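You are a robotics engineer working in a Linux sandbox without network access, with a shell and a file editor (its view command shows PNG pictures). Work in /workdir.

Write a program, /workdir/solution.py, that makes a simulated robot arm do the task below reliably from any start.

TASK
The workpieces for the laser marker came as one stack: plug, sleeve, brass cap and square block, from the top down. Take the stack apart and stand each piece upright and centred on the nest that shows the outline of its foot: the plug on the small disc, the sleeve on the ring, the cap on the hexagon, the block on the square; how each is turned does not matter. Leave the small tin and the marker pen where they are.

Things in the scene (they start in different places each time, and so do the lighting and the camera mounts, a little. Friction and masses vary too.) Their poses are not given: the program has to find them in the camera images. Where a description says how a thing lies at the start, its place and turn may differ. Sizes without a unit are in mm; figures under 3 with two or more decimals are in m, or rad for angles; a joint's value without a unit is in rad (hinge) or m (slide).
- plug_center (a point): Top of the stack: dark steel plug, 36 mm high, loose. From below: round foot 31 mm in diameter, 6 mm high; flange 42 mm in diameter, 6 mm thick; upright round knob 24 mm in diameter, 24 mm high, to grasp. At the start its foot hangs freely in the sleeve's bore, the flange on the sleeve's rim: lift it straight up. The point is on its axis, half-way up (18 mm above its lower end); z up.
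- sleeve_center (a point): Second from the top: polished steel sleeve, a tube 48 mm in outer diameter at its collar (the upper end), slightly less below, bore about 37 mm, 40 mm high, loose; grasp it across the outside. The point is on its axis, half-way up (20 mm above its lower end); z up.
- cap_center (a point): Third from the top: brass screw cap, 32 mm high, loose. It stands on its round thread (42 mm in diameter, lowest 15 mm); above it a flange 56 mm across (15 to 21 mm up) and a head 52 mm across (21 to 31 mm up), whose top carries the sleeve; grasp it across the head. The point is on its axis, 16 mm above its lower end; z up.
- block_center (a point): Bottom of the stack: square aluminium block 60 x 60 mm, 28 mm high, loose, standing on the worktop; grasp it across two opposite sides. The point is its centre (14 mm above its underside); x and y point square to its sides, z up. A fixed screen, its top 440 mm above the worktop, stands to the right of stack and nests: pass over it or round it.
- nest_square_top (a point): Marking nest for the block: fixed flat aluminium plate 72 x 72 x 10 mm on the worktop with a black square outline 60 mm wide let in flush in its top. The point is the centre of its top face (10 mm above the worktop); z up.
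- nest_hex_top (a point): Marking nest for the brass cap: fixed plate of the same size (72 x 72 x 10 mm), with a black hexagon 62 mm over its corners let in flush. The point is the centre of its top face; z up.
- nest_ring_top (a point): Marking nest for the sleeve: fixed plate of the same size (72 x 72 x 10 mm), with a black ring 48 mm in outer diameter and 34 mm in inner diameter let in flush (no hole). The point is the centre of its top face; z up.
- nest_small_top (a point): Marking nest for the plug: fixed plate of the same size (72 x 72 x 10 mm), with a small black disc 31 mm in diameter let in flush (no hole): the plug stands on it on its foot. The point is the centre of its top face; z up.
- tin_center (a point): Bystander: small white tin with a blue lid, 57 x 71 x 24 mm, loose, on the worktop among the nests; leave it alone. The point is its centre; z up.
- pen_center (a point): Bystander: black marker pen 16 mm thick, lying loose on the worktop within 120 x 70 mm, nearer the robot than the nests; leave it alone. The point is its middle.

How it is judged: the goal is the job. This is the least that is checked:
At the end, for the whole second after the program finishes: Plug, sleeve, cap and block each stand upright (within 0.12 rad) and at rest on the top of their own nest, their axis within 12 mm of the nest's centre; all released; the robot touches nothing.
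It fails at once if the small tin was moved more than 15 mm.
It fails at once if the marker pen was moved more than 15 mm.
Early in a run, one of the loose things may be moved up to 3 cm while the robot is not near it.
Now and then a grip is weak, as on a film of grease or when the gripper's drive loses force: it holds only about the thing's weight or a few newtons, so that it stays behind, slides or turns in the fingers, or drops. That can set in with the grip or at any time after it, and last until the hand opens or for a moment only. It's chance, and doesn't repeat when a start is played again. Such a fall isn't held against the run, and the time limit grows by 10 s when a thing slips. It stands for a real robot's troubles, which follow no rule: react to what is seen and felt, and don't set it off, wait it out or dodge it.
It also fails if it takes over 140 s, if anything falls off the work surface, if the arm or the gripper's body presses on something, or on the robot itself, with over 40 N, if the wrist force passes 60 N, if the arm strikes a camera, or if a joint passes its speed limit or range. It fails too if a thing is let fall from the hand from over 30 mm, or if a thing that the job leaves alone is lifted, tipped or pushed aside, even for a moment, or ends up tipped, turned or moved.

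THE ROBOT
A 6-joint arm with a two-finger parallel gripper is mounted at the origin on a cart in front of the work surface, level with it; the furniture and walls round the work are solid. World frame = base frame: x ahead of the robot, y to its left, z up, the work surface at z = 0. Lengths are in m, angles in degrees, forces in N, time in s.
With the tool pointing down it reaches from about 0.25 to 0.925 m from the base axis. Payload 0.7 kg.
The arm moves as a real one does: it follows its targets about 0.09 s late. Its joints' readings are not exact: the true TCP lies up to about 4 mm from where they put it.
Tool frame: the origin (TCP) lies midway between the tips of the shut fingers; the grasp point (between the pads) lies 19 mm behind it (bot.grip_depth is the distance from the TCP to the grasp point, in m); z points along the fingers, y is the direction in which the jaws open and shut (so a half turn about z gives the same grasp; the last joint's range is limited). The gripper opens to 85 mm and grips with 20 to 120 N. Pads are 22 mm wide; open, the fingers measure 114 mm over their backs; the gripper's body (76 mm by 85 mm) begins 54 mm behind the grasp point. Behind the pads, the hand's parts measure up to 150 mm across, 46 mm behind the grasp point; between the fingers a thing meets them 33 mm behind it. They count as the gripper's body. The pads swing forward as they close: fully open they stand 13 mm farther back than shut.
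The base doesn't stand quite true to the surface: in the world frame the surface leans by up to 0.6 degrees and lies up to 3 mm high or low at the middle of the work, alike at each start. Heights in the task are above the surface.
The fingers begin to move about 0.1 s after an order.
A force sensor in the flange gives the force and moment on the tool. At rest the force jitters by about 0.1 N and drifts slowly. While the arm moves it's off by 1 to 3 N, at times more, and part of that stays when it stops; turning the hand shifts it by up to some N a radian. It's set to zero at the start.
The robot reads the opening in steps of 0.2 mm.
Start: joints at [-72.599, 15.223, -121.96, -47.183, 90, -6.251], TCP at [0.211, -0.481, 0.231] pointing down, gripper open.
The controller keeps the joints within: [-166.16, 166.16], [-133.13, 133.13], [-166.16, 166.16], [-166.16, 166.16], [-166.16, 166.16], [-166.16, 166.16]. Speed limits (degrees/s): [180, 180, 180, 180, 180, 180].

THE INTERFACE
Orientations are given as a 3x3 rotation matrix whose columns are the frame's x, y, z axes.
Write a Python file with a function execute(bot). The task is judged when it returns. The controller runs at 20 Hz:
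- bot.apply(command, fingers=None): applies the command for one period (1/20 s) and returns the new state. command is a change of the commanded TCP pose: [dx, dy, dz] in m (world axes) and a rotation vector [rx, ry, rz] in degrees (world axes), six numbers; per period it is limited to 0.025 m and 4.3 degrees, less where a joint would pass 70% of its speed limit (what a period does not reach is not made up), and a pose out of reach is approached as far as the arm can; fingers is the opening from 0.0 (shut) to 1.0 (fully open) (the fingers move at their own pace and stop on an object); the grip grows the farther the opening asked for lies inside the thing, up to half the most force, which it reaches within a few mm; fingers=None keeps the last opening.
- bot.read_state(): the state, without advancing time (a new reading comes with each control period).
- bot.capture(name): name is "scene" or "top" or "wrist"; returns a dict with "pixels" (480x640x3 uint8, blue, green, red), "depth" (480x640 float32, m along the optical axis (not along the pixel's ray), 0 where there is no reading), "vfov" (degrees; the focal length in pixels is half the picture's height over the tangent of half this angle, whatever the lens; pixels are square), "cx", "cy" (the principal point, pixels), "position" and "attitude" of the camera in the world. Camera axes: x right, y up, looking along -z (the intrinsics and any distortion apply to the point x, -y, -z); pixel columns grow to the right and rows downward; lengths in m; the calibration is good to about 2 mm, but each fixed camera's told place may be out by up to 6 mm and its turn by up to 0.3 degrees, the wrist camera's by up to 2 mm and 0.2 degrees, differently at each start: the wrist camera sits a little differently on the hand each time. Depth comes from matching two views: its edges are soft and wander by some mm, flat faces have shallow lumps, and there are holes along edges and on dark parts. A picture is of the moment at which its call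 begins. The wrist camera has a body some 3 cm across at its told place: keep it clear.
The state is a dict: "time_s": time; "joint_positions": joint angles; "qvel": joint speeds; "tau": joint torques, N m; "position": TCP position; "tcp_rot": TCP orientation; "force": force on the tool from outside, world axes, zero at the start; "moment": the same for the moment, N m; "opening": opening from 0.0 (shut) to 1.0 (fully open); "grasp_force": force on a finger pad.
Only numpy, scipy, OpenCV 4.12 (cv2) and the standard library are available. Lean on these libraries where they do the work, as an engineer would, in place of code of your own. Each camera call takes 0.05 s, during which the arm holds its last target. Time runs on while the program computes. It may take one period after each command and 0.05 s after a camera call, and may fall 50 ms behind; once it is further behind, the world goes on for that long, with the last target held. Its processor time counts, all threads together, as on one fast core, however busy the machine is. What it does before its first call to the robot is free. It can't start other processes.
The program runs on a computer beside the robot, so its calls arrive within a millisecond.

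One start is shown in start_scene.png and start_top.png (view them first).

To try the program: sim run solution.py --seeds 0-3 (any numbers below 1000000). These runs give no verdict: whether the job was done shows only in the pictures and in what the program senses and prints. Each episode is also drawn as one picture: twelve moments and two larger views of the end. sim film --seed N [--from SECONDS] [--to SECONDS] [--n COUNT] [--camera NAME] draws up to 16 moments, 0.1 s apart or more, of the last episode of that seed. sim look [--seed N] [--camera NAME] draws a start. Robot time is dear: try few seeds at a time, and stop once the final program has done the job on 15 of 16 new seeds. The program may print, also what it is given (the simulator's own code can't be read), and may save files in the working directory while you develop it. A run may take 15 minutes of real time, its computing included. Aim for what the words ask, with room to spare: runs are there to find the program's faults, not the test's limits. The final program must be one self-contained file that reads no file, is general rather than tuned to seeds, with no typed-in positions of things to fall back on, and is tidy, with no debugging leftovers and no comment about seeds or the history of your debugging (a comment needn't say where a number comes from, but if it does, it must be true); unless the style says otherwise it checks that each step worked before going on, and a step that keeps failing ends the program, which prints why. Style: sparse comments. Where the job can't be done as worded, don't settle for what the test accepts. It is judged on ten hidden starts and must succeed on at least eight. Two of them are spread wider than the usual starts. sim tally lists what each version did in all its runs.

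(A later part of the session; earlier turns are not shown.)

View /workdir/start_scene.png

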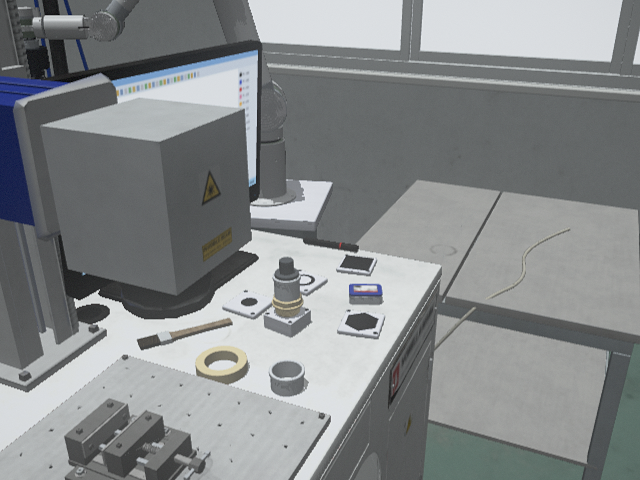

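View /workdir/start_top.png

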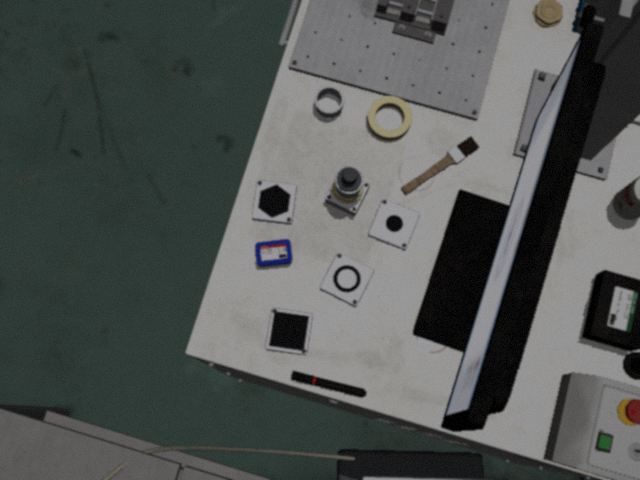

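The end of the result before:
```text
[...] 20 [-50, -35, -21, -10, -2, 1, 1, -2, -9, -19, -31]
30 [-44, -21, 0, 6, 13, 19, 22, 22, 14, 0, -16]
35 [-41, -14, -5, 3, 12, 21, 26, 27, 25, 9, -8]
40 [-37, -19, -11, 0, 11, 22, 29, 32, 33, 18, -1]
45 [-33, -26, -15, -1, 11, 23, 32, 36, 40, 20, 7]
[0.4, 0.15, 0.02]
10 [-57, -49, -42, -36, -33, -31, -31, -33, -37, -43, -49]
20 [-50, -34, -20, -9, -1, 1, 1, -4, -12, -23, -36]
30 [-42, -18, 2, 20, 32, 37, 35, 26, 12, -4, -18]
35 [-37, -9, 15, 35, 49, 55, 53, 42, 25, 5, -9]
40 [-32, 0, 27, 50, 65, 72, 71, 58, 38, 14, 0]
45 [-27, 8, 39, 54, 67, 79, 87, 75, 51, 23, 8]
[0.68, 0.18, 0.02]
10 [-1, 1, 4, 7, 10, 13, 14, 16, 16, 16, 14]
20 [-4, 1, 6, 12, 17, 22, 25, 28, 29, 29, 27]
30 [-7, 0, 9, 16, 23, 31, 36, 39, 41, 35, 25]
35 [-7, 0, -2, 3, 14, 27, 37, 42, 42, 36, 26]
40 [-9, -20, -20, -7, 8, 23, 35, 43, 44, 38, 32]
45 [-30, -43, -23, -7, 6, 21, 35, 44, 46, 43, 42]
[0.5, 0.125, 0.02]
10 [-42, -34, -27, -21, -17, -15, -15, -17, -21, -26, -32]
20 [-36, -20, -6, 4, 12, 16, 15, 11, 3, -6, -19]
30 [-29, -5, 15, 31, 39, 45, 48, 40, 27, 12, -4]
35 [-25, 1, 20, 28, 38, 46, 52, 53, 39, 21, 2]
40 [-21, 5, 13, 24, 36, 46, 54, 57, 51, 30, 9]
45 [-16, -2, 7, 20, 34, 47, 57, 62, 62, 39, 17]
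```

```bash
cd /workdir; cat > solution.py <<'E'
"""Take the stack apart and stand each piece on its own nest.

A hand pose is (x, y, z, yaw, pitch, roll) in m and rad; zero angles point the hand
straight down. Near the screen the hand leans about its jaw axis to keep the arm clear.
"""
import cv2
import numpy as np
from scipy import ndimage
from scipy.optimize import least_squares
from scipy.spatial import cKDTree
from scipy.spatial.transform import Rotation

MM = 1e-3
DEG = np.pi / 180
PERIOD = 0.05
UP = np.array([0.0, 0.0, 1.0])
FLIP = np.diag([1.0, -1.0, -1.0])

SHOULDER, UPPER_ARM, FOREARM, WRIST_LINK = 0.2548, 0.4607, 0.3438, 0.1672
SIDE_OFFSET, HAND_LENGTH = 0.0572, 0.2158
STROKE, PAD_HALF = 85 * MM, 11 * MM
CAMERA_IN_HAND = np.array([80, -22, -143]) * MM

SCREEN_TOP = 0.44
NEST_HEIGHT = 10 * MM
AREA_LOW, AREA_HIGH = np.array([0.2, -0.1]), np.array([0.9, 0.55])  # mapped, left of the screen
CELL = 4 * MM
GRID = tuple(np.ceil((AREA_HIGH - AREA_LOW) / CELL).astype(int))
CELL_XY = AREA_LOW + (np.moveaxis(np.indices(GRID), 0, -1) + 0.5) * CELL

SURVEY_HEIGHT = 0.30
HOVER = 75 * MM
CENTRED = 7 * MM
ATTEMPTS = 5


class Failure(Exception):
    """The job can't go on."""


class Retry(Exception):
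    """A step went wrong in a way that another attempt may mend."""


def spin(angle):
    return Rotation.from_rotvec(angle * UP).as_matrix()


def attitude(pose):
    return Rotation.from_euler("ZYX", pose[..., 3:]).as_matrix() @ FLIP


def make_pose(position, rot):
    yaw, pitch, roll = Rotation.from_matrix(rot @ FLIP).as_euler("ZYX")
    yaw = (yaw + 160 * DEG) % (2 * np.pi) - 160 * DEG  # wrap where joint 6 can't go
    return np.r_[position, yaw, pitch, roll]


def raised(pose, height):
    return pose + np.r_[0, 0, height, 0, 0, 0]


def slant(rot):
    return np.arccos(np.clip(rot[2, 2], -1, 1))


def pad_setback(gap):
    return 13 * MM * (gap / STROKE) ** 2


def thinned(points, count):
    return points[::max(1, len(points) // count)]


def cells(points):
    index = ((points[:, :2] - AREA_LOW) / CELL).astype(int)
    return tuple(np.clip(index, 0, np.array(GRID) - 1).T)


# ---------------------------------------------------------------- pieces

class Piece:
    """A stack of (inner radius, outer radius, bottom, top) sections, origin under its foot.

    The pads close on `widths` (least, most), `bite` behind their tips, and stay above `floor`.
    """

    def __init__(self, name, mark, sections, widths, floor, bite, square=False):
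        self.name, self.mark, self.square = name, mark, square
        self.sections = np.array(sections) * MM
        self.widths, self.floor, self.bite = np.array(widths) * MM, floor * MM, bite * MM
        self.height = self.sections[:, 3].max()
        self.radius = self.sections[:, 1].max() * (np.sqrt(2) if square else 1)
        self.gap = min(self.widths[1] + 22 * MM, STROKE)
        lattice = np.mgrid[-30:31:2, -30:31:2, 0:41:2].reshape(3, -1).T * MM
        depth = -self.distance(lattice)
        self.core = thinned(lattice[(depth > 1.9 * MM) & (depth < 4 * MM)], 500)
        self.skin = lattice[(depth > -0.1 * MM) & (depth < 1.9 * MM)]
        self.position, self.rot = np.zeros(3), np.eye(3)

    def distance(self, local):
        x, y, z = local.T
        rho = np.maximum(abs(x), abs(y)) if self.square else np.hypot(x, y)
        inner, outer, bottom, top = self.sections.T[:, :, None]
        radial = np.maximum(rho - outer, np.where(inner > 0, inner - rho, -1))
        axial = np.maximum(bottom - z, z - top)
        outside = np.hypot(np.maximum(radial, 0), np.maximum(axial, 0))
        return (outside + np.minimum(np.maximum(radial, axial), 0)).min(0)

    def distance_to(self, points):
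        return self.distance((points - self.position) @ self.rot)

    def centre(self):
        return self.position + self.rot[:, 2] * self.height / 2

    def footprint(self):
        return np.linalg.norm(CELL_XY - self.centre()[:2], axis=-1) < self.radius + 10 * MM

    def fit(self, points, position, rot, upright=False):
        """Pose near the given one that lays the surface on the points."""
        middle = self.height / 2 * UP
        start = position + rot @ middle
        free = np.array([not upright, not upright, self.square])
        points = thinned(points, 400)

        def pose(x):
            turned = rot @ Rotation.from_rotvec(x[3:] * free / 25).as_matrix()
            return start + x[:3] * MM - turned @ middle, turned

        def residual(x):
            p, r = pose(x)
            return np.r_[self.distance((points - p) @ r) / MM, 0.03 * x]

        return pose(least_squares(residual, np.zeros(6), loss="cauchy", f_scale=1.5,
                                  ftol=1e-3, max_nfev=30).x)

    def match(self, view, points, position, rot):
        """Share of the points on the surface, less twice the share of the body seen through."""
        on_surface = abs(self.distance((points - position) @ rot)) < 2.5 * MM
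        return on_surface.mean() - 2 * view.seen_through(self.core @ rot.T + position)


def make_pieces():
    return [
        Piece("plug", "disc", [(0, 15.5, 0, 6), (0, 21, 6, 12), (0, 12, 12, 36)], (24, 24), 16, 10),
        Piece("sleeve", "ring", [(18.5, 23, 0, 32), (18.5, 24, 32, 40)], (46, 48), 17, 15),
        Piece("cap", "hexagon", [(0, 21, 0, 15), (0, 28, 15, 21), (0, 26, 21, 31)], (52, 56), 12, 9),
        Piece("block", "square", [(0, 30, 0, 28)], (60, 60), 7, 12, square=True),
    ]


# ---------------------------------------------------------------- seeing

class View:
    """One picture, with its points in the world frame."""

    def __init__(self, bot, camera):
        state = bot.read_state()
        shot = bot.capture(camera)
        self.grey = cv2.cvtColor(shot["pixels"], cv2.COLOR_BGR2GRAY)
        self.depth = cv2.medianBlur(shot["depth"], 3 if camera == "wrist" else 5)
        self.origin, self.rot = np.asarray(shot["position"]), np.asarray(shot["attitude"])
        self.focal = self.depth.shape[0] / 2 / np.tan(shot["vfov"] * DEG / 2)
        self.cx, self.cy = shot["cx"], shot["cy"]
        step = cv2.morphologyEx(self.depth, cv2.MORPH_GRADIENT, np.ones((3, 3)))
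        row, col = np.nonzero((self.depth > 0) & (step < 0.025 * self.depth))
        rays = np.c_[(col - self.cx) / self.focal, (self.cy - row) / self.focal, -np.ones(len(row))]
        self.cloud = (rays * self.depth[row, col, None]) @ self.rot.T + self.origin
        x, y, z = ((self.cloud - state["position"]) @ state["tcp_rot"]).T
        gap = state["opening"] * STROKE
        hand = ((abs(x) < 0.045) & (abs(y) < 0.09) & (z < -0.045)
                | (abs(x) < 0.018) & (abs(abs(y) - gap / 2 - 0.009) < 0.012) & (z < 0.004))
        inside = ((self.cloud[:, :2] > AREA_LOW) & (self.cloud[:, :2] < AREA_HIGH)).all(1)
        self.points = self.cloud[inside & ~hand]

    def project(self, points):
        x, y, z = np.moveaxis((points - self.origin) @ self.rot, -1, 0)
        return self.cx - self.focal * x / z, self.cy + self.focal * y / z, -z

    def seen_through(self, points):
        col, row, depth = self.project(points)
        seen = ndimage.map_coordinates(self.depth, [row, col], order=0)
        return np.mean(seen > depth + 4 * MM)

    def worktop(self):
        """Plane z = a x + b y + c of the worktop as this picture has it."""
        points = thinned(self.points[abs(self.points[:, 2]) < 15 * MM], 3000)
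        if len(points) < 200:
            raise Retry("the worktop is not in view")
        design = np.c_[points[:, :2], np.ones(len(points))]
        start = [0, 0, np.percentile(points[:, 2], 35)]
        return least_squares(lambda x: design @ x - points[:, 2], start, jac=lambda x: design,
                             loss="cauchy", f_scale=1.5 * MM).x


def level(plane, points):
    return points[..., :2] @ plane[:2] + plane[2]


def mark_templates(mark, pixel):
    """Pictures of a nest's top face, in each distinct turn."""
    half = round(35 * MM / pixel)
    x, y = np.mgrid[-half:half + 1, -half:half + 1] * pixel / MM
    rho, angle = np.hypot(x, y), np.arctan2(y, x)
    if mark == "disc":
        outlines = [rho - 15.5]
    elif mark == "ring":
        outlines = [abs(rho - 20.5) - 3.5]
    else:
        sector, apothem = (90 * DEG, 30) if mark == "square" else (60 * DEG, 26.85)
        outlines = [rho * np.cos((angle - turn) % sector - sector / 2) - apothem
                    for turn in np.arange(0, sector - 1e-6, 7.5 * DEG)]
    return [np.clip(0.5 + outline / 2.5, 0, 1).astype(np.float32) for outline in outlines]


def find_mark(view, plane, mark, low, high, pixel):
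    """Correlation and centre of the best match for a nest's mark within a rectangle."""
    xy = np.moveaxis(np.mgrid[low[0]:high[0]:pixel, low[1]:high[1]:pixel], 0, -1)
    grid = np.dstack([xy, level(plane, xy) + NEST_HEIGHT])
    col, row, _ = view.project(grid)
    image = cv2.remap(view.grey.astype(np.float32), col.astype(np.float32),
                      row.astype(np.float32), cv2.INTER_LINEAR)
    templates = mark_templates(mark, pixel)
    score = np.max([cv2.matchTemplate(image, t, cv2.TM_CCOEFF_NORMED) for t in templates], 0)
    half = len(templates[0]) // 2
    for _ in range(8):
        best = np.unravel_index(score.argmax(), score.shape)
        centre = grid[best[0] + half, best[1] + half]
        near = view.points[np.linalg.norm(view.points[:, :2] - centre[:2], axis=1) < 33 * MM]
        if len(near) > 50 and abs(np.percentile(near[:, 2], [25, 75]) - centre[2]).max() < 7 * MM:
            return score[best], centre
        cv2.circle(score, (int(best[1]), int(best[0])), half, -1, -1)
    return -1, None


def find_stack(view, plane):
    """Place of the only narrow thing as tall as the stack, or None."""
    height = view.points[:, 2] - level(plane, view.points)
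    points, height = view.points[height > 0.085], height[height > 0.085]
    for member in clusters(points):
        top = np.percentile(height[member], 97)
        if 0.115 < top < 0.145 and np.ptp(points[member, :2], axis=0).max() < 0.08:
            return np.median(points[member & (height > top - 8 * MM), :2], axis=0)
    return None


def clusters(points):
    """Masks of the groups of points that touch when seen from above, largest first."""
    taken = np.zeros(GRID, bool)
    taken[cells(points)] = True
    labels = ndimage.label(ndimage.binary_dilation(taken))[0][cells(points)]
    sizes = np.bincount(labels)
    return [labels == label for label in np.argsort(-sizes) if sizes[label] > 100]


# ---------------------------------------------------------------- robot shape

def hand_spheres(gap):
    """(x, y, z, radius) in the tool frame."""
    side, back = gap / 2 / MM, pad_setback(gap) / MM
    spheres = [(0, 0, -z, 43) for z in (116, 145, 175)] + [(*CAMERA_IN_HAND / MM, 22)]
    for sign in (-1, 1):
        spheres += [(x, sign * (side + 7), -back - z, 7) for x in (-5, 5) for z in (7, 17, 27, 37)]
        spheres += [(0, sign * (side + 14), -z, 19) for z in (66, 86, 106)]
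        spheres += [(0, sign * side / 2, -72, 20)]
        spheres += [(x, sign * 22, -92, 21) for x in (-19, 19)]
    return np.array(spheres) * MM


def arm_spheres(poses):
    """Centres and radii of the spheres along the links, and whether each pose is in reach."""
    def column(values):
        return values[:, None]

    rot = attitude(poses)
    tool_x, tool_z = rot[:, :, 0], rot[:, :, 2]
    wrist = poses[:, :3] - HAND_LENGTH * tool_z
    base = (np.arctan2(wrist[:, 1], wrist[:, 0])
            - np.arcsin(np.minimum(SIDE_OFFSET / np.hypot(wrist[:, 0], wrist[:, 1]), 1)))
    out = np.c_[np.cos(base), np.sin(base), 0 * base]
    left = np.cross(UP, out)
    link = np.cross(tool_z, left)
    link /= column(np.linalg.norm(link, axis=1))
    joint4 = wrist - WRIST_LINK * link - SIDE_OFFSET * left
    ahead, above = (joint4 * out).sum(1), joint4[:, 2] - SHOULDER
    span = np.hypot(ahead, above)
    cosine = (UPPER_ARM ** 2 + span ** 2 - FOREARM ** 2) / (2 * UPPER_ARM * span)
    lean = np.arctan2(ahead, above) - np.arccos(np.clip(cosine, -1, 1))
    elbow = SHOULDER * UP + UPPER_ARM * (column(np.sin(lean)) * out + column(np.cos(lean)) * UP)
    joint6 = np.arctan2((np.cross(link, tool_x) * tool_z).sum(1), (link * tool_x).sum(1))
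    joint4_angle = np.arccos(np.clip(((joint4 - elbow) * link).sum(1) / FOREARM, -1, 1))
    in_reach = ((span < UPPER_ARM + FOREARM - 0.02) & (span > 0.2)
                & (abs(joint6) < 155 * DEG) & (joint4_angle < 135 * DEG))
    motor = joint4 + 0.03 * (elbow - joint4) / FOREARM
    capsules = [(SHOULDER * UP + 0.07 * left, elbow + 0.07 * left, 0.037, 16),
                (elbow + 0.07 * left, elbow - 0.05 * left, 0.045, 4),
                (elbow + 0.012 * left, joint4 + 0.012 * left, 0.025, 16),
                (joint4 + 0.05 * left, joint4 - 0.03 * left, 0.04, 4),
                (motor, motor - 0.04 * left, 0.028, 2),
                (joint4 + SIDE_OFFSET * left, wrist, 0.03, 6),
                (wrist, wrist - 0.02 * tool_z, 0.034, 2)]
    centres = np.concatenate([np.linspace(a, b, n, axis=1) for a, b, _, n in capsules], axis=1)
    return centres, np.concatenate([[r] * n for _, _, r, n in capsules]), in_reach


def room(tree, centres, radii, enough):
    """Least gap per pose between spheres and obstacle points, capped at `enough`."""
    gaps = np.empty(centres.shape[:2])
    for radius in np.unique(radii):
        same = radii == radius
        gaps[:, same] = tree.query(centres[:, same], distance_upper_bound=radius + enough)[0] - radius
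    return np.minimum(gaps.min(1), enough)


# ---------------------------------------------------------------- motion

class Arm:
    def __init__(self, bot):
        self.bot = bot
        self.state = bot.read_state()
        self.pose = self.measured()
        self.held_gap = None

    def measured(self):
        return make_pose(self.state["position"], self.state["tcp_rot"])

    def gap(self):
        return self.state["opening"] * STROKE

    def step(self, pose, gap=None):
        turn = Rotation.from_matrix(attitude(pose) @ attitude(self.pose).T).as_rotvec(degrees=True)
        self.state = self.bot.apply(np.r_[pose[:3] - self.pose[:3], turn],
                                    None if gap is None else gap / STROKE)
        self.pose = pose

    def wait(self, periods):
        """Hold still; returns the mean force."""
        forces = []
        for _ in range(periods):
            self.step(self.pose)
            forces.append(self.state["force"])
        return np.mean(forces, axis=0)

    def check_grip(self):
        if self.held_gap is not None and self.gap() < self.held_gap - 7 * MM:
            self.held_gap = None
            raise Retry("it slipped out of the fingers")

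    def follow(self, path, speed=0.3, force_limit=22, gap=None):
        """Run smoothly through the poses; backs off and raises Retry on touching something."""
        path = np.vstack([self.pose, path])
        legs = np.diff(path, axis=0)
        times = np.maximum(np.linalg.norm(legs[:, :3], axis=1) / speed,
                           np.linalg.norm(legs[:, 3:], axis=1) / (70 * DEG))
        times = np.r_[0, np.cumsum(times + 1e-6)]
        clock = np.arange(-4, times[-1] / PERIOD + 5) * PERIOD
        poses = np.column_stack([np.interp(clock, times, values) for values in path.T])
        poses = ndimage.convolve1d(poses, np.array([1, 2, 3, 4, 4, 4, 3, 2, 1]) / 24, axis=0, mode="nearest")
        rest = self.state["force"]
        for i, pose in enumerate(poses):
            self.step(pose, gap)
            self.check_grip()
            if np.linalg.norm(self.state["force"] - rest) > force_limit:
                for back in poses[max(i - 8, 0):i][::-1]:
                    self.step(back)
                self.wait(4)
                raise Retry("the hand touched something on its way")
            rest = 0.95 * rest + 0.05 * self.state["force"]

    def settle(self):
        """Come to rest, making up any travel the controller cut short."""
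        self.wait(5)
        error = self.pose - self.measured()
        if np.linalg.norm(error[:3]) > 3 * MM or np.linalg.norm(error[3:]) > 1 * DEG:
            self.wait(4)
            goal, self.pose = self.pose, self.measured()
            self.follow(goal, 0.1)
            self.wait(5)

    def set_gap(self, gap, speed=0.07):
        count = int(abs(gap - self.gap()) / speed / PERIOD) + 2
        for value in np.linspace(self.gap(), gap, count)[1:]:
            self.step(self.pose, value)
        self.wait(4)
        for _ in range(20):
            before = self.gap()
            self.wait(2)
            if abs(self.gap() - before) < 0.3 * MM:
                break

    def touch_down(self, reach):
        """Creep down until the load is taken; says whether that happened within `reach`."""
        rest = self.wait(3)[2]
        for _ in range(int(reach / (0.5 * MM))):
            self.step(raised(self.pose, -0.5 * MM))
            self.check_grip()
            if self.state["force"][2] - rest > 4:
                self.step(raised(self.pose, 0.7 * MM))
                return True
        return False


# ---------------------------------------------------------------- the job

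class Job:
    def __init__(self, bot):
        self.bot, self.arm = bot, Arm(bot)
        self.pieces = make_pieces()
        self.nests = {}
        self.heights = np.zeros(GRID)
        self.background = np.zeros(GRID)
        self.stack_whole = True
        self.plane = self.tall = self.things = self.stations = None

    def run(self):
        self.overview()
        self.cross_screen()
        self.survey()
        for _ in range(3):
            for piece in self.pieces:
                if not self.on_nest(piece):
                    self.transfer(piece)
            self.inspect()
            if all(self.on_nest(piece) for piece in self.pieces):
                return
        raise Failure("the pieces don't stay on their nests")

    def on_nest(self, piece):
        error = piece.position - self.nests[piece.name]
        return np.hypot(*error[:2]) < CENTRED and abs(error[2]) < 7 * MM and slant(piece.rot) < 0.08

    # Looking

    def overview(self):
        """Nests, stack and tall obstacles from the top camera, before the arm hides them."""
        for _ in range(3):
            view = View(self.bot, "top")
            self.plane = view.worktop()
            marks = {piece.name: find_mark(view, self.plane, piece.mark, AREA_LOW, AREA_HIGH, 2 * MM)
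                     for piece in self.pieces}
            missing = [f"the {name}'s nest" for name, (score, _) in marks.items() if score < 0.6]
            stack = find_stack(view, self.plane)
            missing += ["the stack"] * (stack is None)
            if not missing:
                break
        else:
            raise Failure("can't see " + ", ".join(missing))
        self.nests = {name: centre for name, (_, centre) in marks.items()}
        self.set_stack(stack)
        self.remember(view, least=2)
        tall = view.cloud[view.cloud[:, 2] > 0.155]
        self.tall = cKDTree(tall[np.unique((tall / (6 * MM)).round(), axis=0, return_index=True)[1]])
        places = np.array([stack] + [centre[:2] for centre in self.nests.values()])
        middle = (places.min(0) + places.max(0)) / 2
        self.stations = [np.r_[middle + (shift, 0.02), SURVEY_HEIGHT, 60 * DEG, 0, 0] for shift in (-0.06, 0.06)]

    def set_stack(self, xy):
        height = level(self.plane, xy)
        for piece in self.pieces[::-1]:
            sunk = 6 * MM if piece is self.pieces[0] else 0
            self.put(piece, np.r_[xy, height - sunk], piece.rot)
            height += piece.height

    def put(self, piece, position, rot):
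        self.heights[piece.footprint()] = 0
        piece.position, piece.rot = position, rot

    def remember(self, view, least=4):
        height = view.points[:, 2] - level(view.plane if hasattr(view, "plane") else self.plane, view.points)
        index = np.ravel_multi_index(cells(view.points), GRID)
        count = np.bincount(index, minlength=self.heights.size).reshape(GRID)
        total = np.bincount(index, height, self.heights.size).reshape(GRID)
        seen = count >= least
        self.heights[seen] = total[seen] / count[seen]

    def look(self):
        self.arm.settle()
        view = View(self.bot, "wrist")
        view.plane = view.worktop()
        if self.stack_whole:
            stack = find_stack(view, view.plane)
            if stack is not None:
                self.set_stack(stack)
        self.remember(view)
        if self.stack_whole:
            bare = np.where(self.pieces[-1].footprint(), 0, self.heights)
            self.background = ndimage.maximum_filter(bare, 5)
        return view

    def survey(self):
        """Refine the nests and the stack with the wrist camera."""
        found = {piece.name: [] for piece in self.pieces}
        planes = []
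        for station in self.stations:
            self.travel(station)
            view = self.look()
            planes.append(view.plane)
            self.locate(self.pieces[-1], view)
            for piece in self.pieces:
                xy = self.nests[piece.name][:2]
                score, centre = find_mark(view, view.plane, piece.mark, xy - 0.055, xy + 0.055, 1 * MM)
                print(piece.name, round(score, 2), centre, xy)
                if score > 0.75:
                    found[piece.name].append(centre)
        self.plane = np.mean(planes, axis=0)
        for piece in self.pieces:
            if not found[piece.name]:
                xy = self.nests[piece.name][:2]
                self.travel(np.r_[xy, SURVEY_HEIGHT, -20 * DEG, 0, 0])
                view = self.look()
                score, centre = find_mark(view, view.plane, piece.mark, xy - 0.055, xy + 0.055, 1 * MM)
                if score < 0.6:
                    raise Failure(f"the wrist camera can't confirm the {piece.name}'s nest")
                found[piece.name].append(centre)
            self.nests[piece.name] = np.mean(found[piece.name], axis=0)

    def unexplained(self, piece, view):
        """Points that belong neither to the bare scene nor to another piece."""
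        points = view.points
        height = points[:, 2] - level(view.plane, points)
        points = points[(height > self.background[cells(points)] + 4 * MM) & (height < 0.15)]
        for other in self.pieces:
            if other is not piece:
                points = points[other.distance_to(points) > 4 * MM]
        return points

    def adopt(self, piece, points, position, rot):
        if slant(rot) < 0.1:
            yaw = np.arctan2(rot[1, 0], rot[0, 0]) if piece.square else 0
            position, rot = piece.fit(points, position, spin(yaw), upright=True)
        elif not piece.square:
            rot = rot @ spin(np.arctan2(rot[2, 1], rot[2, 0]))  # y level
        self.put(piece, position, rot)

    def locate(self, piece, view):
        """Refine a piece's pose near where it is thought to be; says whether it is there."""
        points = self.unexplained(piece, view)
        points = points[piece.distance_to(points) < 14 * MM]
        if len(points) < 150:
            print("locate", piece.name, "few", len(points))
            return False
        turns = (0, 30 * DEG, 60 * DEG) if piece.square else (0,)
        fits = [piece.fit(points, piece.position, piece.rot @ spin(turn)) for turn in turns]
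        scores = [piece.match(view, points, *fit) for fit in fits]
        fit = fits[np.argmax(scores)]
        print("locate", piece.name, len(points), np.round(scores, 2), (fit[0] * 1000).round(1), round(slant(fit[1]) / DEG, 1))
        if max(scores) < 0.7:
            return False
        self.adopt(piece, points, *fit)
        return True

    def recognise(self, piece, view):
        """Find a piece anywhere in the picture, however it lies."""
        points = self.unexplained(piece, view)
        starts = [np.eye(3), spin(45 * DEG)] if piece.square else [np.eye(3), FLIP]
        starts += [Rotation.from_euler("ZY", (yaw, pitch), degrees=True).as_matrix()
                   for yaw in range(0, 360, 45) for pitch in (40, 95)]
        best = (0.65, None, None)
        for member in clusters(points)[:3]:
            group = thinned(points[member], 800)
            if np.ptp(group, axis=0).max() > 0.13:
                continue
            ray = group.mean(0) - view.origin
            middle = group.mean(0) + 10 * MM * ray / np.linalg.norm(ray)
            for rot in starts:
                fit = piece.fit(thinned(group, 150), middle - rot[:, 2] * piece.height / 2, rot)
                score = piece.match(view, group, *fit) + 0.01 * fit[1][2, 2]
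                if score > best[0]:
                    best = (score, group, fit)
        score, group, fit = best
        if fit is None:
            return False
        self.adopt(piece, group, *piece.fit(group, *fit))
        print("recognise", piece.name, round(score, 2), (piece.position * 1000).round(1), round(slant(piece.rot) / DEG, 1))
        return True

    def search(self, piece):
        xy = piece.centre()[:2]
        above = [np.r_[xy + (0, 0.03), SURVEY_HEIGHT - 0.03, yaw * DEG, 0, 0] for yaw in (50, -30)]
        for station in [above[0], *self.stations, above[1]]:
            self.travel(station, gap=STROKE)
            view = self.look()
            for other in self.pieces:
                if other is not piece:
                    self.locate(other, view)
            if self.recognise(piece, view):
                return
        raise Failure(f"can't find the {piece.name}")

    def inspect(self):
        """Look at all four pieces once more, ending well clear of them."""
        unseen = list(self.pieces)
        for station in sorted(self.stations, key=lambda s: np.linalg.norm(s[:2] - self.arm.pose[:2])):
            if unseen:
                self.travel(station, gap=STROKE)
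                view = self.look()
                unseen = [piece for piece in unseen if not self.locate(piece, view)]
        for piece in unseen:
            self.search(piece)

    # Planning

    def map_things(self, without=None):
        """Gather what stands on the worktop, but for the piece being handled."""
        heights = np.minimum(self.heights, 0.16)
        for piece in self.pieces:
            heights[piece.footprint()] = 0
        heights = ndimage.median_filter(heights, 3)
        points = []
        for drop in np.arange(0, 0.16, 8 * MM):
            layer = heights - drop > 5 * MM
            xy = CELL_XY[layer]
            points.append(np.c_[xy, heights[layer] - drop + level(self.plane, xy)])
        points += [thinned(p.skin, 1000) @ p.rot.T + p.position for p in self.pieces if p is not without]
        self.things = cKDTree(np.vstack(points), balanced_tree=False)

    def clearance(self, poses, spheres):
        """Per pose: room of the robot from tall things, and of the hand from low ones."""
        links, radii, in_reach = arm_spheres(poses)
        hand = np.einsum("nij,kj->nki", attitude(poses), spheres[:, :3]) + poses[:, None, :3]
        tall = room(self.tall, np.hstack([links, hand]), np.r_[radii, spheres[:, 3]], 30 * MM)
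        low = room(self.things, hand, spheres[:, 3], 20 * MM)
        above_worktop = (hand[..., 2] - level(self.plane, hand) - spheres[:, 3]).min(1)
        return np.where(in_reach, tall, -1), np.where(above_worktop > 1 * MM, low, -1)

    def pose_cost(self, poses, gap):
        spheres = hand_spheres(gap)
        tall, low = self.clearance(poses, spheres)
        tall = np.minimum(tall, self.clearance(raised(poses, HOVER), spheres)[0])
        cost = (((30 * MM - tall) / (3 * MM)) ** 2 + (np.maximum(14 * MM - low, 0) / (2 * MM)) ** 2
                + np.hypot(poses[:, 4], 2 * poses[:, 5]) / (4 * DEG) + abs(poses[:, 3] - 45 * DEG) / (40 * DEG))
        return np.where((tall > 4 * MM) & (low > 1 * MM), cost, np.inf)

    def grasp(self, piece, turn, pitch):
        """Position and attitude of the hand in the piece's frame."""
        rot = attitude(np.r_[0, 0, 0, turn, pitch, 0])
        corner = PAD_HALF * abs(np.sin(pitch))
        pinch = (piece.floor + piece.bite * np.cos(pitch) + corner) * UP
        tip = pinch + piece.bite * rot[:, 2]
        world, axes = piece.position + piece.rot @ tip, piece.rot @ rot
        lowest = world[2] - PAD_HALF * abs(axes[2, 0]) - level(self.plane, world)
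        shallower = np.clip((3 * MM - lowest) / max(-axes[2, 2], 0.5), 0, piece.bite - 3 * MM)
        return tip + (pad_setback(piece.widths[1]) - shallower) * rot[:, 2], rot

    @staticmethod
    def hand_at(position, rot, grasp):
        return make_pose(position + rot @ grasp[0], rot @ grasp[1])

    def places(self, piece, grasp):
        """Hand poses that stand the held piece on its nest, and their costs."""
        poses = np.array([self.hand_at(self.nests[piece.name], spin(turn * DEG), grasp)
                          for turn in range(0, 360, 15)])
        return poses, self.pose_cost(poses, piece.gap)

    def plan(self, piece):
        """Grasp, and hand pose at the nest, that leave most room with the least lean."""
        self.map_things(piece)
        best = (np.inf, None, None)
        turns = np.arange(0, 360, 90 if piece.square else 15) * DEG
        for pitch in sorted(np.arange(-63, 64, 7) * DEG, key=abs):
            if abs(pitch) / (4 * DEG) > best[0]:
                break
            grasps = [self.grasp(piece, turn, pitch) for turn in turns]
            grasps = [g for g in grasps if (piece.rot @ g[1])[2, 2] < -np.cos(55 * DEG)]
            if not grasps:
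                continue
            picks = np.array([self.hand_at(piece.position, piece.rot, g) for g in grasps])
            pick_cost = self.pose_cost(picks, piece.gap) + abs(picks[:, 3] - self.arm.pose[3]) / (40 * DEG)
            if pick_cost.min() >= best[0]:
                continue
            places, place_cost = self.places(piece, grasps[pick_cost.argmin()])
            total = pick_cost[:, None] + place_cost + abs(picks[:, None, 3] - places[:, 3]) / (20 * DEG)
            i, j = np.unravel_index(total.argmin(), total.shape)
            if total[i, j] < best[0]:
                best = (total[i, j], grasps[i], places[j])
        if best[1] is None:
            raise Retry("there is no room to grasp it and stand it on its nest")
        pick = self.hand_at(piece.position, piece.rot, best[1])
        print("plan", piece.name, round(best[0], 1), (pick[3:] / DEG).round(), (best[2][3:] / DEG).round(),
              (np.array(self.clearance(np.array([pick, best[2]]), hand_spheres(piece.gap))) * 1000).round().tolist())
        return best[1:]

    def route(self, goal, spheres, lowest, detour=0.0):
        """Path to the goal, bowed sideways by `detour`, as low as there is room for but above `lowest`."""
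        start = self.arm.pose
        leg = goal - start
        count = int(max(np.linalg.norm(leg[:2]) / 0.015, abs(leg[3:]).max() / (8 * DEG))) + 3
        share = np.linspace(0, 1, count)
        path = start + share[:, None] * leg
        across = np.array([-leg[1], leg[0]]) / max(np.linalg.norm(leg[:2]), 0.05)
        path[:, :2] += detour * np.sin(np.pi * share)[:, None] * across
        ends = self.clearance(np.array([start, goal]), spheres)
        need_tall = np.clip(np.interp(share, (0, 1), ends[0]) - 5 * MM, 5 * MM, 18 * MM)
        path[:, 2] = np.minimum(path[:, 2], lowest)
        blocked = np.ones(count, bool)
        for _ in range(60):
            tall, low = self.clearance(path[blocked], spheres)
            blocked[blocked] = (tall < need_tall[blocked]) | (low < 14 * MM)
            if not blocked.any():
                break
            path[blocked, 2] += 8 * MM
        else:
            return None
        path[0, 2], path[-1, 2] = max(path[0, 2], start[2]), max(path[-1, 2], goal[2])
        height = ndimage.maximum_filter1d(path[:, 2], 3)
        steps = np.arange(count)
        path[:, 2] = (height - 18 * MM * abs(steps[:, None] - steps)).max(1)
        return np.vstack([path, goal])

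    # Moving

    def cross_screen(self):
        start, goal = self.arm.pose, self.stations[0]
        height = SCREEN_TOP + 0.07
        radius = np.linspace(np.hypot(*start[:2]), min(np.hypot(*goal[:2]), 0.56), 20)
        angle = np.linspace(np.arctan2(start[1], start[0]), np.arctan2(goal[1], goal[0]), 20)
        yaw = np.linspace(start[3], goal[3], 20)
        arc = np.c_[radius * np.cos(angle), radius * np.sin(angle), np.full(20, height), yaw, np.zeros((20, 2))]
        self.arm.follow(np.vstack([arc, goal]), 0.35, gap=STROKE)

    def travel(self, goal, gap=None):
        """Move the empty hand."""
        if np.allclose(goal, self.arm.pose):
            return
        self.map_things()
        path = self.route(goal, hand_spheres(STROKE), max(goal[2], self.arm.pose[2], 0.12))
        if path is None:
            raise Retry("there is no clear way for the arm")
        path[1:-1, 2] = path[1:-1, 2]
        self.arm.follow(path, gap=gap)

    def carry(self, piece, grasp, goal):
        """Move the held piece low, and round rather than over whatever it could fall on."""
        body = thinned(piece.skin, 60)
        load = np.c_[(body - grasp[0]) @ grasp[1], np.full(len(body), 3 * MM)]
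        spheres = np.vstack([hand_spheres(piece.widths[1]), load])
        hazard = (self.heights > 13 * MM) | (self.heights < -0.05)
        hazard &= ~piece.footprint()
        hazard = ndimage.binary_opening(hazard)
        distance = ndimage.distance_transform_edt(~hazard) * CELL
        start, leg = self.arm.pose[:2], goal[:2] - self.arm.pose[:2]
        across = np.array([-leg[1], leg[0]]) / max(np.linalg.norm(leg), 0.05)
        share = np.linspace(0, 1, 30)[:, None]

        def risk(detour):
            track = start + share * leg + detour * np.sin(np.pi * share) * across
            near = np.clip(1 - distance[cells(track)] / (piece.radius + 0.03), 0, 1)
            return np.linalg.norm(np.diff(track, axis=0), axis=1) @ (1 + 12 * near[1:])

        for detour in sorted(np.linspace(-0.12, 0.12, 13), key=risk):
            path = self.route(goal, spheres, goal[2], detour)
            if path is not None and path[:, 2].max() < max(self.arm.pose[2], goal[2]) + 0.07:
                break
        else:
            path = self.route(goal, spheres, goal[2])
        if path is None:
            raise Retry("there is no clear way to its nest")
        print("carry", round(detour, 2), (path[:, 2] * 1000).round())
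        self.arm.follow(path, 0.16)

    # Handling

    def transfer(self, piece):
        lost = False
        for _ in range(ATTEMPTS):
            try:
                if lost:
                    self.search(piece)
                if not self.on_nest(piece):
                    grasp, place = self.approach(piece)
                    self.pick(piece, grasp)
                    self.place(piece, grasp, place)
                if self.on_nest(piece):
                    return
                lost, reason = False, "it does not stand centred on its nest"
            except Retry as trouble:
                lost, reason = True, trouble
                self.let_go(piece)
            print(f"{piece.name}: {reason}", self.arm.state["time_s"])
        raise Failure(f"gave up on the {piece.name}: {reason}")

    def approach(self, piece):
        """Hover over the piece until a close look agrees with the plan."""
        for _ in range(4):
            grasp, place = self.plan(piece)
            planned = self.hand_at(piece.position, piece.rot, grasp)
            self.travel(raised(planned, HOVER), piece.gap)
            if not self.locate(piece, self.look()):
                raise Retry("it is not where it was expected")
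            turns = np.arange(0, 360, 90 if piece.square else 360) * DEG
            options = [(spin(turn) @ grasp[0], spin(turn) @ grasp[1]) for turn in turns]
            changes = [self.hand_at(piece.position, piece.rot, g) - planned for g in options]
            i = np.argmin([np.linalg.norm(change[3:]) for change in changes])
            if np.linalg.norm(changes[i][:3]) < 8 * MM and np.linalg.norm(changes[i][3:]) < 8 * DEG:
                return options[i], place
        raise Retry("it won't lie still")

    def pick(self, piece, grasp):
        arm = self.arm
        pose = self.hand_at(piece.position, piece.rot, grasp)
        arm.follow([raised(pose, 50 * MM), raised(pose, 25 * MM)], 0.15, 12, piece.gap)
        arm.follow(pose, 0.05, 10)
        self.stack_whole = False
        arm.set_gap(piece.widths[0] - 12 * MM)
        print("grip", round(arm.gap() * 1000, 1), round(arm.state["grasp_force"], 1), arm.state["force"].round(1), arm.state["time_s"])
        if not piece.widths[0] - 4 * MM < arm.gap() < piece.widths[1] + 5 * MM:
            raise Retry(f"the fingers closed to {arm.gap() / MM:.0f} mm")
        arm.held_gap = piece.widths[0]
        arm.follow(raised(pose, 25 * MM), 0.08)

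    def in_hand(self, piece, grasp):
        """The grasp as the wrist camera sees it now, or None if it can't tell."""
        self.arm.settle()
        self.arm.check_grip()
        view = View(self.bot, "wrist")
        tcp, hand = self.arm.state["position"], self.arm.state["tcp_rot"]
        rot = hand @ grasp[1].T
        position = tcp - rot @ grasp[0]
        points = view.points[np.linalg.norm(view.points - tcp, axis=1) < 0.08]
        points = points[piece.distance((points - position) @ rot) < 15 * MM]
        points = points[self.things.query(points, distance_upper_bound=5 * MM)[0] > 5 * MM]
        if len(points) < 300:
            return None
        p0, r0 = position, rot
        position, rot = piece.fit(points, position, rot)
        score = piece.match(view, points, position, rot)
        print("in hand", len(points), round(score, 2), ((position - p0) @ hand * 1000).round(1), (Rotation.from_matrix(rot @ r0.T).as_rotvec(degrees=True) @ hand).round(1))
        if score < 0.6:
            return None
        return (tcp - position) @ rot, rot.T @ hand

    def place(self, piece, grasp, pose):
        arm, nest = self.arm, self.nests[piece.name]
        self.map_things(piece)
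        self.carry(piece, grasp, raised(pose, 25 * MM))
        seen = self.in_hand(piece, grasp)
        reach = 25 * MM
        if seen is not None:
            upright = attitude(pose) @ seen[1].T
            if slant(upright) > 4 * DEG:
                poses, costs = self.places(piece, seen)
                costs += abs(poses[:, 3] - pose[3]) / (10 * DEG)
                if np.isfinite(costs.min()):
                    pose = poses[costs.argmin()]
                    self.carry(piece, seen, raised(pose, 25 * MM))
            pose = np.r_[nest + attitude(pose) @ seen[1].T @ seen[0], pose[3:]]
            reach = 7 * MM
            arm.follow([raised(pose, 15 * MM), raised(pose, reach)], 0.05, 10)
        if not arm.touch_down(reach + 10 * MM):
            print(f"{piece.name}: no touch felt at the nest")
        print("touch", round((arm.pose[2] - pose[2]) * 1000, 1), round(arm.gap() * 1000, 1), arm.state["time_s"])
        self.put(piece, nest.copy(), attitude(pose) @ grasp[1].T)
        self.release(piece)
        if not self.locate(piece, self.look()):
            raise Retry("it is not standing where it was set down")
        print("error", ((piece.position - nest) * 1000).round(1))

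    def release(self, piece):
        self.arm.held_gap = None
        self.arm.set_gap(piece.gap)
        self.arm.follow(raised(self.arm.pose, HOVER), 0.15)

    def let_go(self, piece):
        """After trouble: set down whatever is still held and rise clear."""
        if self.arm.held_gap is not None:
            self.arm.held_gap = None
            self.arm.touch_down(self.arm.pose[2] - 10 * MM)
        self.put(piece, np.r_[self.arm.pose[:2], 0], np.eye(3))
        if self.arm.pose[2] < 0.2:
            self.release(piece)


def execute(bot):
    try:
        Job(bot).run()
    except (Failure, Retry) as reason:
        print(f"Stopped: {reason}")
    else:
        print("All four pieces stand on their nests.")
E
cat > rec.py <<'E'

import pickle as _pk
_execute=execute
class _Rec:
    def __init__(s,b): s.b=b;s.log=[];s.caps=[];s.grip_depth=b.grip_depth
    def apply(s,c,f=None):
        st=s.b.apply(c,f);s.log.append(dict(st,cmd=c,f=f));return st
    def read_state(s): return s.b.read_state()
    def capture(s,n):
        st=s.b.read_state();c=s.b.capture(n);s.caps.append(dict(c,name=n,s=st));return c
def execute(bot):
    r=_Rec(bot)
    try:_execute(r)
    finally:
        k='%.5f'%r.caps[0]['position'][1];print('rec',k)
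        _pk.dump((r.log,r.caps),open(f'/workdir/d/r_{k}.pkl','wb'))
E
cat > t1.py <<'E'
import solution as S, pickle, glob, numpy as np, time
class B:
    def __init__(s,c):s.c=c
    def read_state(s):return s.c.get('s') or pickle.load(open('d/p0_854.pkl','rb'))['s']
    def capture(s,n):return s.c
if __name__=='__main__':
  for f in sorted(glob.glob('d/t_*')):
    c=pickle.load(open(f,'rb'));t=time.process_time();j=S.Job(B(c));j.overview();t1=time.process_time()
    v=S.View(B(c),'top')
    print(f,round(t1-t,2),j.plane.round(4),j.pieces[0].position.round(3),{p.mark:(round(float(S.find_mark(v,j.plane,p.mark,S.AREA_LOW,S.AREA_HIGH,.002)[0]),2),*j.nests[p.name][:2].round(3).tolist()) for p in j.pieces})
    j.arm.pose=j.stations[1]
    for p in j.pieces:
        t=time.process_time()
        try:j.plan(p)
        except S.Retry as e:print(e)
        j.put(p,j.nests[p.name],np.eye(3));print('   ',round(time.process_time()-t,2),end='')
    print()
E
OMP_NUM_THREADS=1 python3 t1.py
```

```text
d/t_0.24276.pkl 0.33 [ 0.0043 -0.0116 -0.0001] [0.641 0.237 0.093] {'disc': (0.93, 0.398, 0.148), 'ring': (0.89, 0.56, 0.126), 'hexagon': (0.97, 0.604, 0.346), 'square': (0.95, 0.496, 0.26)}
plan plug 17.9 [45. 35.  0.] [45. 35.  0.] [[30.0, 30.0], [15.0, 19.0]]
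    0.31plan sleeve 14.4 [45. 28. -0.] [45. 28. -0.] [[30.0, 30.0], [20.0, 20.0]]
    0.31plan cap 0.4 [45.  0.  0.] [45.  0.  0.] [[30.0, 30.0], [18.0, 20.0]]
    0.03plan block 3.8 [0. 0. 0.] [0. 0. 0.] [[30.0, 30.0], [20.0, 17.0]]
    0.05
d/t_0.24731.pkl 0.23 [ 0.0099 -0.0083 -0.0012] [0.583 0.203 0.096] {'disc': (0.91, 0.43, 0.314), 'ring': (0.86, 0.684, 0.188), 'hexagon': (0.97, 0.466, 0.168), 'square': (0.96, 0.564, 0.33)}
plan plug 3.9 [45.  7. -0.] [45.  7. -0.] [[30.0, 30.0], [15.0, 17.0]]
    0.08plan sleeve 8.4 [60. 14. -0.] [60. 14. -0.] [[30.0, 28.0], [20.0, 20.0]]
    0.18plan cap 12.0 [60. 21.  0.] [60. 21.  0.] [[30.0, 30.0], [20.0, 20.0]]
    0.27plan block 3.8 [0. 0. 0.] [0. 0. 0.] [[30.0, 30.0], [20.0, 16.0]]
    0.05
d/t_0.25376.pkl 0.17 [ 0.0079 -0.0029 -0.008 ] [0.491 0.233 0.088] {'disc': (0.93, 0.682, 0.178), 'ring': (0.94, 0.484, 0.374), 'hexagon': (0.97, 0.61, 0.334), 'square': (0.97, 0.398, 0.286)}
plan plug 10.2 [60. 14. -0.] [75. 14.  0.] [[30.0, 27.0], [15.0, 20.0]]
    0.21plan sleeve 3.9 [45.  7. -0.] [45.  7. -0.] [[30.0, 30.0], [20.0, 20.0]]
    0.09plan cap 0.4 [45.  0.  0.] [45.  0.  0.] [[30.0, 30.0], [18.0, 19.0]]
    0.03plan block 3.0 [90.  0.  0.] [90.  0.  0.] [[30.0, 30.0], [17.0, 15.0]]
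    0.04
d/t_0.25512.pkl 0.17 [ 0.0041 -0.0094  0.0009] [0.668 0.208 0.095] {'disc': (0.89, 0.4, 0.154), 'ring': (0.89, 0.514, 0.214), 'hexagon': (0.97, 0.54, 0.318), 'square': (0.94, 0.42, 0.392)}
plan plug 17.9 [45. 35.  0.] [45. 35.  0.] [[30.0, 30.0], [15.0, 20.0]]
    0.32plan sleeve 3.9 [45.  7. -0.] [45.  7. -0.] [[30.0, 30.0], [20.0, 20.0]]
    0.1plan cap 0.4 [45.  0.  0.] [45.  0.  0.] [[30.0, 30.0], [18.0, 20.0]]
    0.03plan block 4.5 [90.  0.  0.] [90.  0.  0.] [[26.0, 30.0], [20.0, 20.0]]
    0.05
d/t_0.25558.pkl 0.17 [ 0.0068 -0.0055 -0.0009] [0.581 0.314 0.094] {'disc': (0.9, 0.384, 0.366), 'ring': (0.91, 0.488, 0.212), 'hexagon': (0.96, 0.384, 0.254), 'square': (0.94, 0.66, 0.226)}
plan plug 0.4 [45.  0.  0.] [45.  0.  0.] [[30.0, 30.0], [14.0, 19.0]]
    0.03plan sleeve 7.0 [60.  7.  0.] [60.  7.  0.] [[30.0, 30.0], [20.0, 20.0]]
    0.17plan cap 5.0 [60.  7.  0.] [60.  7.  0.] [[30.0, 30.0], [20.0, 20.0]]
    0.11plan block 3.8 [0. 0. 0.] [0. 0. 0.] [[30.0, 30.0], [20.0, 17.0]]
    0.04
d/t_0.25667.pkl 0.16 [ 0.0029 -0.0087  0.001 ] [0.46  0.38  0.092] {'disc': (0.92, 0.37, 0.274), 'ring': (0.93, 0.582, 0.136), 'hexagon': (0.96, 0.494, 0.226), 'square': (0.95, 0.68, 0.254)}
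plan plug 2.1 [45.  0.  0.] [45.  0.  0.] [[30.0, 26.0], [14.0, 20.0]]
    0.05plan sleeve 10.9 [45. 21. -0.] [45. 21. -0.] [[30.0, 30.0], [20.0, 20.0]]
    0.26plan cap 3.9 [45.  7. -0.] [45.  7. -0.] [[30.0, 30.0], [19.0, 20.0]]
    0.11plan block 3.0 [90.  0.  0.] [90.  0.  0.] [[30.0, 30.0], [20.0, 20.0]]
    0.04
d/t_0.25778.pkl 0.17 [ 0.0046 -0.0036 -0.0059] [0.505 0.229 0.089] {'disc': (0.91, 0.402, 0.244), 'ring': (0.93, 0.444, 0.38), 'hexagon': (0.96, 0.524, 0.126), 'square': (0.96, 0.62, 0.236)}
plan plug 5.0 [60.  7.  0.] [60.  7.  0.] [[30.0, 30.0], [15.0, 19.0]]
    0.1plan sleeve 3.9 [45.  7. -0.] [45.  7. -0.] [[30.0, 30.0], [20.0, 20.0]]
    0.08plan cap 14.4 [45. 28. -0.] [45. 28. -0.] [[30.0, 30.0], [20.0, 20.0]]
    0.34plan block 3.3 [90.  0.  0.] [90.  0.  0.] [[30.0, 30.0], [17.0, 16.0]]
    0.04
d/t_0.25980.pkl 0.17 [ 0.0015 -0.008  -0.0048] [0.549 0.084 0.088] {'disc': (0.89, 0.598, 0.328), 'ring': (0.87, 0.63, 0.202), 'hexagon': (0.95, 0.404, 0.358), 'square': (0.96, 0.47, 0.252)}
plan plug 17.9 [45. 35.  0.] [45. 35.  0.] [[29.0, 30.0], [15.0, 19.0]]
    0.28plan sleeve 19.4 [60. 35.  0.] [60. 35.  0.] [[30.0, 30.0], [20.0, 20.0]]
    0.3plan cap 18.3 [60. 35.  0.] [60. 35.  0.] [[30.0, 30.0], [20.0, 20.0]]
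    0.29plan block 25.6 [90. 35. -0.] [90. 35. -0.] [[30.0, 30.0], [10.0, 20.0]]
    0.17
d/t_0.26109.pkl 0.18 [ 0.002  -0.0069 -0.0035] [0.644 0.22  0.089] {'disc': (0.97, 0.354, 0.328), 'ring': (0.93, 0.61, 0.33), 'hexagon': (0.97, 0.48, 0.29), 'square': (0.97, 0.5, 0.166)}
plan plug 0.4 [45.  0.  0.] [45.  0.  0.] [[30.0, 30.0], [14.0, 17.0]]
    0.03plan sleeve 0.4 [45.  0.  0.] [45.  0.  0.] [[30.0, 30.0], [20.0, 20.0]]
    0.03plan cap 0.4 [45.  0.  0.] [45.  0.  0.] [[30.0, 30.0], [18.0, 20.0]]
    0.04plan block 13.5 [90. 21.  0.] [90. 21.  0.] [[30.0, 30.0], [20.0, 18.0]]
    0.18
d/t_0.26148.pkl 0.17 [ 0.005  -0.006  -0.0134] [0.674 0.242 0.081] {'disc': (0.93, 0.554, 0.246), 'ring': (0.95, 0.456, 0.324), 'hexagon': (0.98, 0.55, 0.128), 'square': (0.97, 0.39, 0.216)}
plan plug 0.4 [45.  0.  0.] [45.  0.  0.] [[30.0, 30.0], [14.0, 19.0]]
    0.03plan sleeve 0.4 [45.  0.  0.] [45.  0.  0.] [[30.0, 30.0], [20.0, 20.0]]
    0.03plan cap 12.4 [60. 21.  0.] [75. 21.  0.] [[30.0, 30.0], [20.0, 20.0]]
    0.3plan block 15.1 [ 0. 21.  0.] [30. 21.  0.] [[29.0, 30.0], [20.0, 17.0]]
    0.21
d/t_0.26788.pkl 0.17 [ 0.0014 -0.0073  0.0063] [0.636 0.209 0.099] {'disc': (0.96, 0.494, 0.126), 'ring': (0.95, 0.542, 0.252), 'hexagon': (0.97, 0.426, 0.262), 'square': (0.96, 0.482, 0.364)}
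plan plug 16.4 [60. 28.  0.] [60. 28.  0.] [[30.0, 30.0], [16.0, 19.0]]
    0.31plan sleeve 0.4 [45.  0.  0.] [45.  0.  0.] [[30.0, 30.0], [20.0, 20.0]]
    0.03plan cap 0.4 [45.  0.  0.] [45.  0.  0.] [[30.0, 30.0], [18.0, 20.0]]
    0.03plan block 4.4 [0. 0. 0.] [0. 0. 0.] [[28.0, 30.0], [20.0, 20.0]]
    0.04
d/t_0.27181.pkl 0.17 [ 0.0111 -0.0077 -0.0079] [0.482 0.154 0.089] {'disc': (0.92, 0.624, 0.284), 'ring': (0.95, 0.39, 0.262), 'hexagon': (0.95, 0.454, 0.374), 'square': (0.97, 0.612, 0.176)}
plan plug 14.4 [45. 28. -0.] [45. 28. -0.] [[30.0, 30.0], [15.0, 19.0]]
    0.24plan sleeve 14.4 [45. 28. -0.] [45. 28. -0.] [[30.0, 30.0], [20.0, 20.0]]
    0.25plan cap 14.4 [45. 28. -0.] [45. 28. -0.] [[30.0, 30.0], [20.0, 20.0]]
    0.25plan block 17.0 [90. 28. -0.] [90. 28. -0.] [[30.0, 30.0], [20.0, 19.0]]
    0.18
```

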